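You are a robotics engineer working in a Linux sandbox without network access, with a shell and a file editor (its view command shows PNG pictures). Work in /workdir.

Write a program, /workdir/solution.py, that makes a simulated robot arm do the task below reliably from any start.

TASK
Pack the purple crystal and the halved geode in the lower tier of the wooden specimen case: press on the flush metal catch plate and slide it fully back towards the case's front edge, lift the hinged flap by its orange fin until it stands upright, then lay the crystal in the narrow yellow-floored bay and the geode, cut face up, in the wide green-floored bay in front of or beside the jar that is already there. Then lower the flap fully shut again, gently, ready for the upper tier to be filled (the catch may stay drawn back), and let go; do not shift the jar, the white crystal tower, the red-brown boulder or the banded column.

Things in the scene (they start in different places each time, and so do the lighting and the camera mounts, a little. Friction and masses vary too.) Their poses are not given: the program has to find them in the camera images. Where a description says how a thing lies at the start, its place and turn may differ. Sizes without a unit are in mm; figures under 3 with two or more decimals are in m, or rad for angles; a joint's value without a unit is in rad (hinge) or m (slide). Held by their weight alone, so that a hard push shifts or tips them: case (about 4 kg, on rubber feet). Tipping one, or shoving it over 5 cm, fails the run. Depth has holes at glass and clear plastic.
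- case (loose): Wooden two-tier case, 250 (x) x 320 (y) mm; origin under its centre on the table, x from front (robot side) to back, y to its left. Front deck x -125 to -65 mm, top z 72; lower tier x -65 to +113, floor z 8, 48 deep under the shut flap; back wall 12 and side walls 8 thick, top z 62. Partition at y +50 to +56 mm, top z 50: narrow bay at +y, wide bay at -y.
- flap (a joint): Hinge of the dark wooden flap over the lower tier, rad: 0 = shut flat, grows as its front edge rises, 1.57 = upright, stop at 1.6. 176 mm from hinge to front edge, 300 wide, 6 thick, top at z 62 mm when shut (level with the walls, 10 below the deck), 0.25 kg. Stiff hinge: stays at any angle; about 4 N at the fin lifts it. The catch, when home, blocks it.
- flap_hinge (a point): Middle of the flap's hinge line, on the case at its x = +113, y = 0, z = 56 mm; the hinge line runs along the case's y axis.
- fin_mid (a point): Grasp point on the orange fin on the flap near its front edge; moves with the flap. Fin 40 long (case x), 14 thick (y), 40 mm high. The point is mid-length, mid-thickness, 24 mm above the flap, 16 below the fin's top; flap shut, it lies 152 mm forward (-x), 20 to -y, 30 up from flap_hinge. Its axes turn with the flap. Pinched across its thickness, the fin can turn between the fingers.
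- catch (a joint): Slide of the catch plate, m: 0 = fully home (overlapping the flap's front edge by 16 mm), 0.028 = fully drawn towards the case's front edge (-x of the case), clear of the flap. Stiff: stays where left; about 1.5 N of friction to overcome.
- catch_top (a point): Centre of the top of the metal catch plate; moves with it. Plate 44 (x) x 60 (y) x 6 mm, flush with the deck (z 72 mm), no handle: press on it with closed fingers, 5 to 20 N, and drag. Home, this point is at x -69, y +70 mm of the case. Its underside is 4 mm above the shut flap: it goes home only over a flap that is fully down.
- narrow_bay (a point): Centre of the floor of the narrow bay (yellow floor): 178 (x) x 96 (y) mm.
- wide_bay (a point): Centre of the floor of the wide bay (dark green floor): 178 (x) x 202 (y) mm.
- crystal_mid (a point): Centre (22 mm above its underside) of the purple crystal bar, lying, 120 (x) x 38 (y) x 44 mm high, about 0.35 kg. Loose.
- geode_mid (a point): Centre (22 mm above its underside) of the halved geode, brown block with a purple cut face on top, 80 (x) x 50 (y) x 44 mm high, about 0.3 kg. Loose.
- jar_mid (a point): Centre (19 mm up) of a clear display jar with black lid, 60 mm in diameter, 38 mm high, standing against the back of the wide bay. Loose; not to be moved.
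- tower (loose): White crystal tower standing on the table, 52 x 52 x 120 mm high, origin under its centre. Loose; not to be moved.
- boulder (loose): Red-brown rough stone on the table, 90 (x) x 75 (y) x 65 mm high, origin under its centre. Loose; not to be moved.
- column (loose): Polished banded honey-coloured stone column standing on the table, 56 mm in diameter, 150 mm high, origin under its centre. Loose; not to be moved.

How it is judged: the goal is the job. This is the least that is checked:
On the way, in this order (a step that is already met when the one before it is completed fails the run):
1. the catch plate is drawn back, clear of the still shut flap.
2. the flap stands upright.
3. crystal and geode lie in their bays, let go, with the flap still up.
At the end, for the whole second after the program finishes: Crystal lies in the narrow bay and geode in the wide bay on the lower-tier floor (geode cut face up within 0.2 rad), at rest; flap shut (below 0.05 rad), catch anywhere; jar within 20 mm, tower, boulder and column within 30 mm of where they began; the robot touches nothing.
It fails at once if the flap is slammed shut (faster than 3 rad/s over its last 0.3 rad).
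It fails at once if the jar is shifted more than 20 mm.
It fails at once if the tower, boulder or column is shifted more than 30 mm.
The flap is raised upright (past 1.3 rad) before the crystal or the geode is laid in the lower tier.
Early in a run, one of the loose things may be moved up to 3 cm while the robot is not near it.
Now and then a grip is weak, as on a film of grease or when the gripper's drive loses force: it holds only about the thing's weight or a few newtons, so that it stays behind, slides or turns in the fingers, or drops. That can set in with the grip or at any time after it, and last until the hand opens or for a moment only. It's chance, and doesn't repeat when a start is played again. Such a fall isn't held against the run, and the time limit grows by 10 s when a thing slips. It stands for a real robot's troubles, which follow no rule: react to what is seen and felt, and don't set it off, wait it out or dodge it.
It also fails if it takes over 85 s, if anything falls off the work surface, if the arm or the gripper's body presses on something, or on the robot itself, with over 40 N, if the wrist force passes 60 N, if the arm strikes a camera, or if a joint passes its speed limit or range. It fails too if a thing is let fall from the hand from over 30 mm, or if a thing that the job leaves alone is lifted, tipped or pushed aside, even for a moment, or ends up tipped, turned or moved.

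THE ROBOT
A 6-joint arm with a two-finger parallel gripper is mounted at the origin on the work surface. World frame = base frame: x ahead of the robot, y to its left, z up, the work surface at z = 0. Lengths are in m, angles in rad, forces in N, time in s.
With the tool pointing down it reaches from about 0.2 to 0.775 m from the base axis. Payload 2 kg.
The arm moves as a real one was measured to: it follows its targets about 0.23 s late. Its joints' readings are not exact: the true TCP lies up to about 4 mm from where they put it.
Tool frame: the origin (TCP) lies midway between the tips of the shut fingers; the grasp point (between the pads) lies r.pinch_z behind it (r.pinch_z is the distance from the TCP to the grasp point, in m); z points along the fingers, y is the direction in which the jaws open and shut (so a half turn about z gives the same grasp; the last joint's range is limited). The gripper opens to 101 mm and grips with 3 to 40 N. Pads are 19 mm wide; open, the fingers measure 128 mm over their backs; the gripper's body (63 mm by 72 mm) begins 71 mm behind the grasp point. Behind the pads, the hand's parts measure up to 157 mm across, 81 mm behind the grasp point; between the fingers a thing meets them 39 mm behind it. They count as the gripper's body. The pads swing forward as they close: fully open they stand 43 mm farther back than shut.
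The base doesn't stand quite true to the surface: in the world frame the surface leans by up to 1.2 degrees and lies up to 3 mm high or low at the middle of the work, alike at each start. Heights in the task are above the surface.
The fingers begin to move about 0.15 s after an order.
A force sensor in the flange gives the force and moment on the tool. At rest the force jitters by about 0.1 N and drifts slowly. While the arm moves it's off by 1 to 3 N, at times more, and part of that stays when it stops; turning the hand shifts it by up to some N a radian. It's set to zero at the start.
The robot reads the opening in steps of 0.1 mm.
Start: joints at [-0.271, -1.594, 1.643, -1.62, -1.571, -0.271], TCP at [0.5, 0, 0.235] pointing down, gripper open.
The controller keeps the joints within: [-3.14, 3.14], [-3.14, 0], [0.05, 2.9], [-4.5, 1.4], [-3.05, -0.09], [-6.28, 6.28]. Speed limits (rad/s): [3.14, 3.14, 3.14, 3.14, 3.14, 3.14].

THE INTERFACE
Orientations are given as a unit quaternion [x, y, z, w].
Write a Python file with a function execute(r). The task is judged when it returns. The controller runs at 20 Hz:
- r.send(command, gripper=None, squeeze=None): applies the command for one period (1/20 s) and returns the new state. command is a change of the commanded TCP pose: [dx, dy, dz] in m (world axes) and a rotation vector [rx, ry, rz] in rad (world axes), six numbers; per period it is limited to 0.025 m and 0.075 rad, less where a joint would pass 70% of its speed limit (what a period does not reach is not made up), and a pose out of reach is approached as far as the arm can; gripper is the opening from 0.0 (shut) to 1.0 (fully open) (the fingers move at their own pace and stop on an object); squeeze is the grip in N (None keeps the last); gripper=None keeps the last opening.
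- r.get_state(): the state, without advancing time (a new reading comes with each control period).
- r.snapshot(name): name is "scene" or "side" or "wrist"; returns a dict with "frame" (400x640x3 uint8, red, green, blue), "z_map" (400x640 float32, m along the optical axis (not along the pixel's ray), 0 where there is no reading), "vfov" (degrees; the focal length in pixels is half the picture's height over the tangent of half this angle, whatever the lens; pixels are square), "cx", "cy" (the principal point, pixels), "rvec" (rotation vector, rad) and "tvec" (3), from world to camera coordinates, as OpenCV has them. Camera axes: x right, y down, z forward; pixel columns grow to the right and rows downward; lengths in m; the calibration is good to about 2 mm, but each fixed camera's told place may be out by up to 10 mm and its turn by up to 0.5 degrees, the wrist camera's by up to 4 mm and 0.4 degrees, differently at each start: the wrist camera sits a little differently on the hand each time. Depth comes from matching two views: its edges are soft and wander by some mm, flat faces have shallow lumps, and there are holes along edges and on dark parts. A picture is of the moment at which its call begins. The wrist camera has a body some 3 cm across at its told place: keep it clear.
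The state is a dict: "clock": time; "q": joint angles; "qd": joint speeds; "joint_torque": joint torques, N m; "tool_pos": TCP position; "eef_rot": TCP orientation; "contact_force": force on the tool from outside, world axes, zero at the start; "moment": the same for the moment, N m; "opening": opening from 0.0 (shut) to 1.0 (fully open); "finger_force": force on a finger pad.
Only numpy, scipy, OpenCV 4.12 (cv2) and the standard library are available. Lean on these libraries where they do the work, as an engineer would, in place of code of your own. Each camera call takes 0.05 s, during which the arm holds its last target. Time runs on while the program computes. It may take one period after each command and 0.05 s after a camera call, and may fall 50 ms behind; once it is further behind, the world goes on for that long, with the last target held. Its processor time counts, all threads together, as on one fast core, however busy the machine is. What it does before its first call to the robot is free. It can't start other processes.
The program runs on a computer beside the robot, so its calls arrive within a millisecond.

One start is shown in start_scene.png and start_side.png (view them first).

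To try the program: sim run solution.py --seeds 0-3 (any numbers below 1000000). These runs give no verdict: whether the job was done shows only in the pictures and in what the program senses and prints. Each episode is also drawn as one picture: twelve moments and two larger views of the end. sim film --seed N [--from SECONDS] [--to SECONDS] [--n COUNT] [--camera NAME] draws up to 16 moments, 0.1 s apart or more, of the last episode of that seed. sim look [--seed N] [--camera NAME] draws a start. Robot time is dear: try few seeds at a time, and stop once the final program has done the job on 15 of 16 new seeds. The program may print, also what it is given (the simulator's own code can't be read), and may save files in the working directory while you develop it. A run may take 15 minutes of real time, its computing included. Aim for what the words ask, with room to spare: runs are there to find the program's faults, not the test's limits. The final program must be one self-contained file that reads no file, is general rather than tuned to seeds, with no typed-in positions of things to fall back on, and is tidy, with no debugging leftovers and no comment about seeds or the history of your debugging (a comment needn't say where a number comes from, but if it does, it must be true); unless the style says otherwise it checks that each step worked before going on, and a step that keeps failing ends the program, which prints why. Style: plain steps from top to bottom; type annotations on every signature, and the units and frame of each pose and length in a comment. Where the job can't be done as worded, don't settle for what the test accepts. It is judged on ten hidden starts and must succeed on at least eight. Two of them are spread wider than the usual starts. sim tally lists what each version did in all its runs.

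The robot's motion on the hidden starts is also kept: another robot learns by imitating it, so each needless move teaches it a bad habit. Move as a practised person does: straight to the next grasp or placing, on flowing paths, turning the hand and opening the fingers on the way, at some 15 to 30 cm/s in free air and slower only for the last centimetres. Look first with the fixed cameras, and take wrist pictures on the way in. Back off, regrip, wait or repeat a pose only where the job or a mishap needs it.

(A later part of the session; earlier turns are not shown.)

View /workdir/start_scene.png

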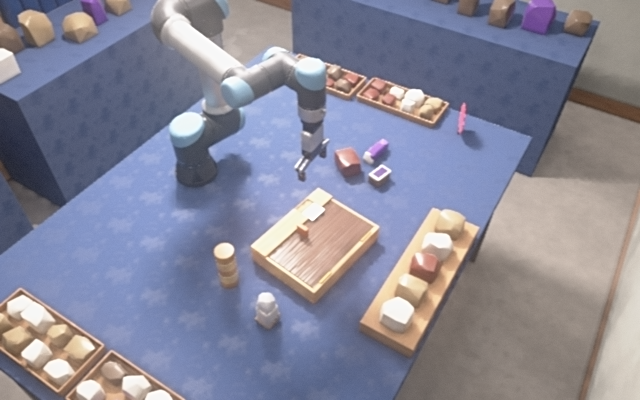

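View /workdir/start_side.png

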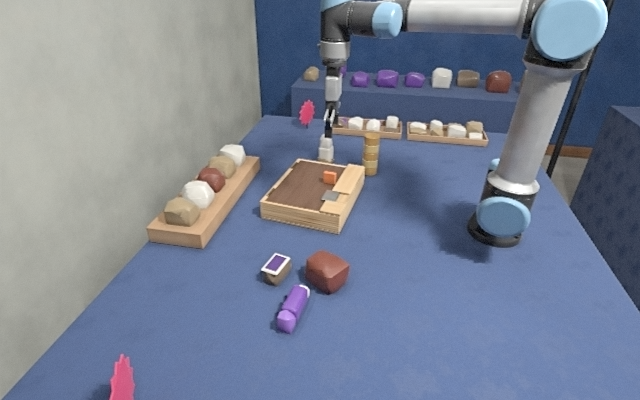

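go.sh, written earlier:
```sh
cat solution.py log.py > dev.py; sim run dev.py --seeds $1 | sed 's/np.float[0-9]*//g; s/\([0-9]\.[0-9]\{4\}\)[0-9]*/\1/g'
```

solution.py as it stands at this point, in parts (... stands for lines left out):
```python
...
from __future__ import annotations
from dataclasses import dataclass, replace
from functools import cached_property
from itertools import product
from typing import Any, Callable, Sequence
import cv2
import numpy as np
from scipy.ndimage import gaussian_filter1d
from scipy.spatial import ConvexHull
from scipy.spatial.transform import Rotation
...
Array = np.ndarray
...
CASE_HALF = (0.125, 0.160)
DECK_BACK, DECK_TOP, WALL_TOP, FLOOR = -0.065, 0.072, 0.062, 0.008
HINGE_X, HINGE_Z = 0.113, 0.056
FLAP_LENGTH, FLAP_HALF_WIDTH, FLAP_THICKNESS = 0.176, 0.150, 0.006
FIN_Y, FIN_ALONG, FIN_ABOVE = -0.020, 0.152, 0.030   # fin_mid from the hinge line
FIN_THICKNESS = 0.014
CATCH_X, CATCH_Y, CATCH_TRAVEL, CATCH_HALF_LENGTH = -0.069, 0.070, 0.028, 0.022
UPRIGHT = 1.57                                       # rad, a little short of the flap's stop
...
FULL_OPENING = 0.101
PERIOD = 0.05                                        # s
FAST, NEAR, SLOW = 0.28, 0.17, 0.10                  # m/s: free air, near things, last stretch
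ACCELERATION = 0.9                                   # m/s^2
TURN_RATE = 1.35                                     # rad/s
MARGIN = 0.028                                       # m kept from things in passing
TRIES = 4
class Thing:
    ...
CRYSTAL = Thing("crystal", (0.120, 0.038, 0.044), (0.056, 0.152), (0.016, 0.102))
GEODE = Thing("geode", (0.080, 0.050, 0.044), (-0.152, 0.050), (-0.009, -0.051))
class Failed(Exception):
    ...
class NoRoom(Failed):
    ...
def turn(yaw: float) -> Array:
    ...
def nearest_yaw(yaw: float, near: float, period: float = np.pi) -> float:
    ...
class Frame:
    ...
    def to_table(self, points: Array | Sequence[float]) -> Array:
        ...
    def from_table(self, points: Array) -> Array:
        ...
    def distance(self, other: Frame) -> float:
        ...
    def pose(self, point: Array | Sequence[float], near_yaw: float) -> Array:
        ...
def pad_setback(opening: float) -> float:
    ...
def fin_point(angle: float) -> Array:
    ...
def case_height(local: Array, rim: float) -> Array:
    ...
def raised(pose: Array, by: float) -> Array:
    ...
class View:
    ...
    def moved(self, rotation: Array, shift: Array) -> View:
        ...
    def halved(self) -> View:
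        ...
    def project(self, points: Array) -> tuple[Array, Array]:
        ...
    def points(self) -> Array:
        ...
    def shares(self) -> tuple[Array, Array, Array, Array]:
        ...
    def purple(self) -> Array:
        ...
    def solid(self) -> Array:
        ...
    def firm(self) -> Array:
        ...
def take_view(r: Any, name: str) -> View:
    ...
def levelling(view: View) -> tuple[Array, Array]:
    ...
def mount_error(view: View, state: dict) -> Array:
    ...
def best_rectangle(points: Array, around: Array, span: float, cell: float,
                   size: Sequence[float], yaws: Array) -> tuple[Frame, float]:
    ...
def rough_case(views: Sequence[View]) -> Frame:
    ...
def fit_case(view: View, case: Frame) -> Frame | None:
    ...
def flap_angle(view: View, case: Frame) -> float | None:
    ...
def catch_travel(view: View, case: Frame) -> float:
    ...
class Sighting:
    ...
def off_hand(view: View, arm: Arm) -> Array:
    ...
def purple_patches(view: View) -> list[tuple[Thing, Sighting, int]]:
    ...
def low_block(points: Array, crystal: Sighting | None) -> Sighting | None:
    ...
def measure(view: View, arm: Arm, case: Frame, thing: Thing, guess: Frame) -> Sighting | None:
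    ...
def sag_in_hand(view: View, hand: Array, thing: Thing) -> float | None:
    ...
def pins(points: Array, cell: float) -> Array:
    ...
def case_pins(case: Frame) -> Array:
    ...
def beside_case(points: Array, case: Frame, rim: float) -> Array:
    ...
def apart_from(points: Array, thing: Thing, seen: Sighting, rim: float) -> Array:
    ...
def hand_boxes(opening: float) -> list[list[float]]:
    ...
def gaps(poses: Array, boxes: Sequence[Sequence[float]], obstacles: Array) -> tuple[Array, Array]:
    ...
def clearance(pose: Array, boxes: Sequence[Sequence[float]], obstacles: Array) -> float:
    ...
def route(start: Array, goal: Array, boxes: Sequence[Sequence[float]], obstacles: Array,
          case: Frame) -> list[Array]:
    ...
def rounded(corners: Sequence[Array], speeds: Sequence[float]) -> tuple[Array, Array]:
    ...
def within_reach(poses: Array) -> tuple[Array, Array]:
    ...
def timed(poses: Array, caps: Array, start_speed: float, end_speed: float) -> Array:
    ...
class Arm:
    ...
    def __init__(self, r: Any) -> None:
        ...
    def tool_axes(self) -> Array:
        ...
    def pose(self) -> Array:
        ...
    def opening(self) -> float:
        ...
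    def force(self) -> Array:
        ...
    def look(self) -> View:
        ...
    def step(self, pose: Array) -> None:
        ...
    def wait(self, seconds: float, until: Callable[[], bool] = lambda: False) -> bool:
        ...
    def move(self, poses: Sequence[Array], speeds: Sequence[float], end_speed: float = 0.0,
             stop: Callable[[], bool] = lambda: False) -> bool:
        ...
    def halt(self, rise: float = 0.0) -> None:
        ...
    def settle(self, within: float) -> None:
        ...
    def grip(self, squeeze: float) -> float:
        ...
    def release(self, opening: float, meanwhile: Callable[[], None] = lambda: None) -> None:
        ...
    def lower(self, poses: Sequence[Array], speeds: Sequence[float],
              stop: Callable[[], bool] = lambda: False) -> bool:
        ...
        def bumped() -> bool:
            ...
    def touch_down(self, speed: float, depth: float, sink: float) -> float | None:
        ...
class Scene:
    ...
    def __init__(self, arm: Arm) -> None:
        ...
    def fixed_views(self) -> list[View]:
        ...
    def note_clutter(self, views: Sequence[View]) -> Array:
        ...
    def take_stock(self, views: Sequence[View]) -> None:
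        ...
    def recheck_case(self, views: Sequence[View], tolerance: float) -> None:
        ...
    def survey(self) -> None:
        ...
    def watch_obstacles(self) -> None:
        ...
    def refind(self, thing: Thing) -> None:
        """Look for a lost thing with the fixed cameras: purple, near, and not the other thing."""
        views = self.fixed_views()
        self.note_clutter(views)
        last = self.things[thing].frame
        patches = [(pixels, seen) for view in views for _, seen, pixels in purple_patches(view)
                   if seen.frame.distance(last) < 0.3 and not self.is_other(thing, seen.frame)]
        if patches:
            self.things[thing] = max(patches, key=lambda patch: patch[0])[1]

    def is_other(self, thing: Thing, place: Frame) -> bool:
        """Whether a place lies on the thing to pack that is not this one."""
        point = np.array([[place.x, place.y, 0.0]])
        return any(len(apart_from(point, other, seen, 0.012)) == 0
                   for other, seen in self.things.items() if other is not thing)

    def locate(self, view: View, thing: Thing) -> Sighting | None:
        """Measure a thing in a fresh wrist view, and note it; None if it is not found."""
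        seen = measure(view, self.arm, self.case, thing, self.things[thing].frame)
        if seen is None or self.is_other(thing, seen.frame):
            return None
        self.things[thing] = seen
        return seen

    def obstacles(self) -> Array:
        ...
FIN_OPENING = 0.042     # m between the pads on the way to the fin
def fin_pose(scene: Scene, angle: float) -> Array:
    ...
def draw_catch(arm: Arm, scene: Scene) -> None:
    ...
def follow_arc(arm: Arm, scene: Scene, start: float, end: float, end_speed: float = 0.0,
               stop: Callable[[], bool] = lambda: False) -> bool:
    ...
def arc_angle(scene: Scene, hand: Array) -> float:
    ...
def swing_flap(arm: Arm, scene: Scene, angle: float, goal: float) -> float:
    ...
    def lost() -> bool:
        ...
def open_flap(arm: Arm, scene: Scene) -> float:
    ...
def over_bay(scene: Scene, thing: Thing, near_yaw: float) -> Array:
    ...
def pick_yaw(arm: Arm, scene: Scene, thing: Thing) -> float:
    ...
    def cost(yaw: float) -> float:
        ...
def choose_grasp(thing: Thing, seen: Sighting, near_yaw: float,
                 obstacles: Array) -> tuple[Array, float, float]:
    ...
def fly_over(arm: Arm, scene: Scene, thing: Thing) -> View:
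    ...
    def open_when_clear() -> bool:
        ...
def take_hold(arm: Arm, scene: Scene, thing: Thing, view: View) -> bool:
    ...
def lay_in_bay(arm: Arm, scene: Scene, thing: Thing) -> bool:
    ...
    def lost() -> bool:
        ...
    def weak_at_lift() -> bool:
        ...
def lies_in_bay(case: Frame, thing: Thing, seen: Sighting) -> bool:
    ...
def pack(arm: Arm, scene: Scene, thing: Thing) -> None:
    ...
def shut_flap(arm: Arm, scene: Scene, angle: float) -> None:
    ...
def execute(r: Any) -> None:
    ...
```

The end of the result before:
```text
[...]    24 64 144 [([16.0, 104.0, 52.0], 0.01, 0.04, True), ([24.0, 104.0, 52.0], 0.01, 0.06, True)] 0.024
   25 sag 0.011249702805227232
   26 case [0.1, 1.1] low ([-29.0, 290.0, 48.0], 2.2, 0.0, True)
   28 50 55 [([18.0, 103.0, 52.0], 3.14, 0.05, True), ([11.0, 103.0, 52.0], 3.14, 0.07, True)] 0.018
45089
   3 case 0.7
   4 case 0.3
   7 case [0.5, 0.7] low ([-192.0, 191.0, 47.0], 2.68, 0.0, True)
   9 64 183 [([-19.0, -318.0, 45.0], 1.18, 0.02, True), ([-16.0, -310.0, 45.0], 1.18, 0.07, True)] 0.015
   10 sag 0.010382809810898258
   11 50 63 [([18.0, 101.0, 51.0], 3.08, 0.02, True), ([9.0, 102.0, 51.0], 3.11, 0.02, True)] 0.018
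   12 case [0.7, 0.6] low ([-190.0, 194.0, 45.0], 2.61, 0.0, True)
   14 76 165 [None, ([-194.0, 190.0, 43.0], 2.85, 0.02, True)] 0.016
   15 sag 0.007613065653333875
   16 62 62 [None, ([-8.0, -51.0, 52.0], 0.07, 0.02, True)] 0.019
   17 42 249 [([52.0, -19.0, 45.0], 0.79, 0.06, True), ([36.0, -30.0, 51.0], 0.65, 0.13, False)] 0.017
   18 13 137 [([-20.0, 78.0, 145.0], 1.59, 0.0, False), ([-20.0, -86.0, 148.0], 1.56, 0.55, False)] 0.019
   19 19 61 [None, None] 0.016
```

```bash
cd /workdir; python3 - <<'E'
s=open('solution.py').read()
s=s.replace("self.is_other(thing, seen.frame)","self.is_other(thing, seen)")
s=s.replace('''place: Frame) -> bool:
        """Whether a place lies on the thing to pack that is not this one."""
        point = np.array([[place.x, place.y, 0.0]])''','''found: Sighting) -> bool:
        """Whether what was found is really the other of the two things to pack."""
        point = np.array([[found.frame.x, found.frame.y, found.top]])''')
open('solution.py','w').write(s)
E
rm logs/43883.pkl logs/45036.pkl
sh go.sh 8-13 | sed 's/Sighting(frame=Frame//g; s/, face_up=True//'
```

```text
seed 8: ran (34.65 s, 0.05 s of it while the program computed)
  peaks (forces smoothed over 0.04 s; joint_speed as a share of its limit): {'wrist_N': 21.46, 'joint_speed': 0.52}
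  printed:
    catch drawn back 29 mm
    lag 0.0601
    flap at 1.53 rad
    (x=0.5400, y=0.4041, yaw=(1.8415)), top=0.0445, tilt=0.0176)
    [ 0.5400  0.4041  0.0099 -1.3000] 0.064 0.01
    the crystal is not held
    (x=0.5381, y=0.4069, yaw=(1.8599)), top=0.0445, tilt=0.0266)
    [ 0.5426  0.3915  0.0099 -1.2816] 0.064 -0.0008
    sag 0.0094 0.0109
    -2.5350 0.0080
    (x=0.5276, y=0.0246, yaw=(0.0905)), top=0.0514, tilt=0.0246) [0.0148 0.1027 0.        ]
    (x=0.4134, y=0.2281, yaw=(1.7524)), top=0.0454, tilt=0.0046)
    [ 0.4134  0.2281  0.0077 -1.3891] 0.076 0.01
    sag 0.0063 0.0082
    -1.9077 0.0080
    (x=0.5150, y=-0.1322, yaw=(0.0034)), top=0.0512, tilt=0.0034) [-0.0102 -0.0527   0.        ]
    1.5346 1.5344
    lag -0.0441
    None
    flap at -0.01 rad
    done
    log 44101
seed 9: ran (30.61 s, 0.06 s of it while the program computed)
  peaks (forces smoothed over 0.04 s; joint_speed as a share of its limit): {'wrist_N': 21.7, 'joint_speed': 0.58}
  printed:
    catch drawn back 29 mm
    lag 0.0477
    flap at 1.53 rad
    (x=0.4578, y=-0.2940, yaw=(2.7531)), top=0.0441, tilt=0.0412)
    [ 0.4578 -0.2940  0.0095 -0.3884] 0.064 0.01
    sag 0.0094 0.0102
    -3.7781 0.0082
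    (x=0.5642, y=0.1674, yaw=(0.0260)), top=0.0521, tilt=0.0326) [0.0171 0.1030 0.        ]
    (x=0.3748, y=0.4045, yaw=(2.4623)), top=0.0465, tilt=0.0115)
    [ 0.3748  0.4045  0.0088 -3.8208 ] 0.076 0.01
    sag 0.0063 0.0077
    -2.7852 0.0092
    (x=0.5519, y=0.0116, yaw=(0.0522)), top=0.0526, tilt=0.0096) [-0.0077 -0.0512  0.        ]
    1.5339 1.5401
    lag -0.0438
    3.6157
    flap at -0.00 rad
    done
    log 47561
seed 10: ran (31.62 s, 0.07 s of it while the program computed)
  peaks (forces smoothed over 0.04 s; joint_speed as a share of its limit): {'wrist_N': 15.72, 'joint_speed': 0.56}
  printed:
    catch drawn back 29 mm
    lag 0.0591
    flap at 1.53 rad
    (x=0.4387, y=0.4309, yaw=(1.3295)), top=0.0421, tilt=0.0451)
    [0.4387  0.4309 0.0075 1.3295] 0.064 0.01
    sag 0.0094 0.0141
    -4.4249 0.0101
    (x=0.5832, y=0.0956, yaw=(3.0427)), top=0.0503, tilt=0.0387) [0.0157 0.1024 0.        ]
    (x=0.5316, y=-0.4089, yaw=(0.9610)), top=0.0451, tilt=0.0184)
    [ 0.5316  -0.4089   0.0075  4.1026] 0.076 0.01
    sag 0.0063 0.0083
    -3.0110 0.0085
    (x=0.5424, y=-0.0534, yaw=(2.9707)), top=0.0516, tilt=0.0241) [-0.0090 -0.0500  0.        ]
    1.5348 1.5419
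    lag -0.0409
    None
    flap at -0.01 rad
    done
    log 49059
seed 11: ran (32.7 s)
  peaks (forces smoothed over 0.04 s; joint_speed as a share of its limit): {'wrist_N': 25.88, 'joint_speed': 0.55}
  printed:
    catch drawn back 29 mm
    lag 0.0478
    flap at 1.53 rad
    (x=0.5239, y=0.4165, yaw=(1.5388)), top=0.0458, tilt=0.0271)
    [0.5239 0.4165 0.0112 1.5388] 0.064 0.01
    the crystal is not held
    (x=0.5246, y=0.4139, yaw=(1.5994)), top=0.0457, tilt=0.0401)
    [0.5246 0.4139 0.0111  1.5994] 0.064 0.01
    sag 0.0094 0.0107
    -2.1752 0.0091
    (x=0.5137, y=0.1692, yaw=(2.9529)), top=0.0527, tilt=0.0231) [0.0157 0.1028 0.        ]
    (x=0.3875, y=0.3939, yaw=(3.0830)), top=0.0470, tilt=0.0114)
    [0.3875 0.3939 0.0093 3.0830] 0.076 0.01
    sag 0.0063 0.0079
    -1.6727 0.0094
    (x=0.4673, y=0.0209, yaw=(3.0439)), top=0.0527, tilt=0.0125) [-0.0088  -0.0506  0.        ]
    1.5323 1.5452
    lag -0.0470
    4.2558
    flap at 0.01 rad
    done
    log 42500
seed 12: ran (31.05 s)
  peaks (forces smoothed over 0.04 s; joint_speed as a share of its limit): {'wrist_N': 24.77, 'joint_speed': 0.53}
  printed:
    catch drawn back 30 mm
    lag 0.0583
    flap at 1.54 rad
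    (x=0.5182, y=-0.3367, yaw=(2.9106)), top=0.0445, tilt=0.0395)
    [ 0.5182 -0.3367  0.0099  2.9106] 0.064 0.01
    sag 0.0094 0.0117
    -3.7607 0.0076
    (x=0.4985, y=0.1569, yaw=(3.0606)), top=0.0506, tilt=0.0415) [0.0169 0.1016 0.        ]
    (x=0.4855, y=0.3259, yaw=(2.1081)), top=0.0429, tilt=0.0089)
    [0.4855 0.3259 0.0052  2.1081] 0.076 0.01
    sag 0.0063 0.0084
    -2.1171 0.0087
    (x=0.4563, y=0.0080, yaw=(3.0934)), top=0.0519, tilt=0.0123) [-0.0095 -0.0508  0.        ]
    1.5351 1.5463
    lag -0.0386
    None
    flap at -0.01 rad
    done
    log 45618
seed 13: ran (29.6 s)
  peaks (forces smoothed over 0.04 s; joint_speed as a share of its limit): {'wrist_N': 21.31, 'joint_speed': 0.37}
  printed:
    catch drawn back 28 mm
    lag 0.0403
    flap at 1.53 rad
    (x=0.3827, y=-0.2719, yaw=(0.8851)), top=0.0446, tilt=0.0372)
    [ 0.3827  -0.2719  0.0100  0.8851] 0.064 0.01
    sag 0.0094 0.0098
    -4.4240 0.0088
    (x=0.5351, y=0.1357, yaw=(3.0552)), top=0.0530, tilt=0.0310) [0.0157 0.1025  0.        ]
    (x=0.5074, y=0.3254, yaw=(1.3634)), top=0.0456, tilt=0.0116)
    [0.5074 0.3254 0.0080 4.5050] 0.076 0.01
    sag 0.0063 0.0068
    -3.1021 0.0093
    (x=0.4998, y=-0.0151, yaw=(3.0191)), top=0.0535, tilt=0.0090) [-0.0080 -0.0506  0.        ]
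    1.5304 1.5413
    lag -0.0447
    3.7003
    flap at 0.01 rad
    done
    log 44314
seed 8 drawn, picture: /workdir/pics/film_24_8.png
seed 9 drawn, picture: /workdir/pics/film_24_9.png
seed 10 drawn, picture: /workdir/pics/film_24_10.png
seed 11 drawn, picture: /workdir/pics/film_24_11.png
seed 12 drawn, picture: /workdir/pics/film_24_12.png
seed 13 drawn, picture: /workdir/pics/film_24_13.png
6 run
```

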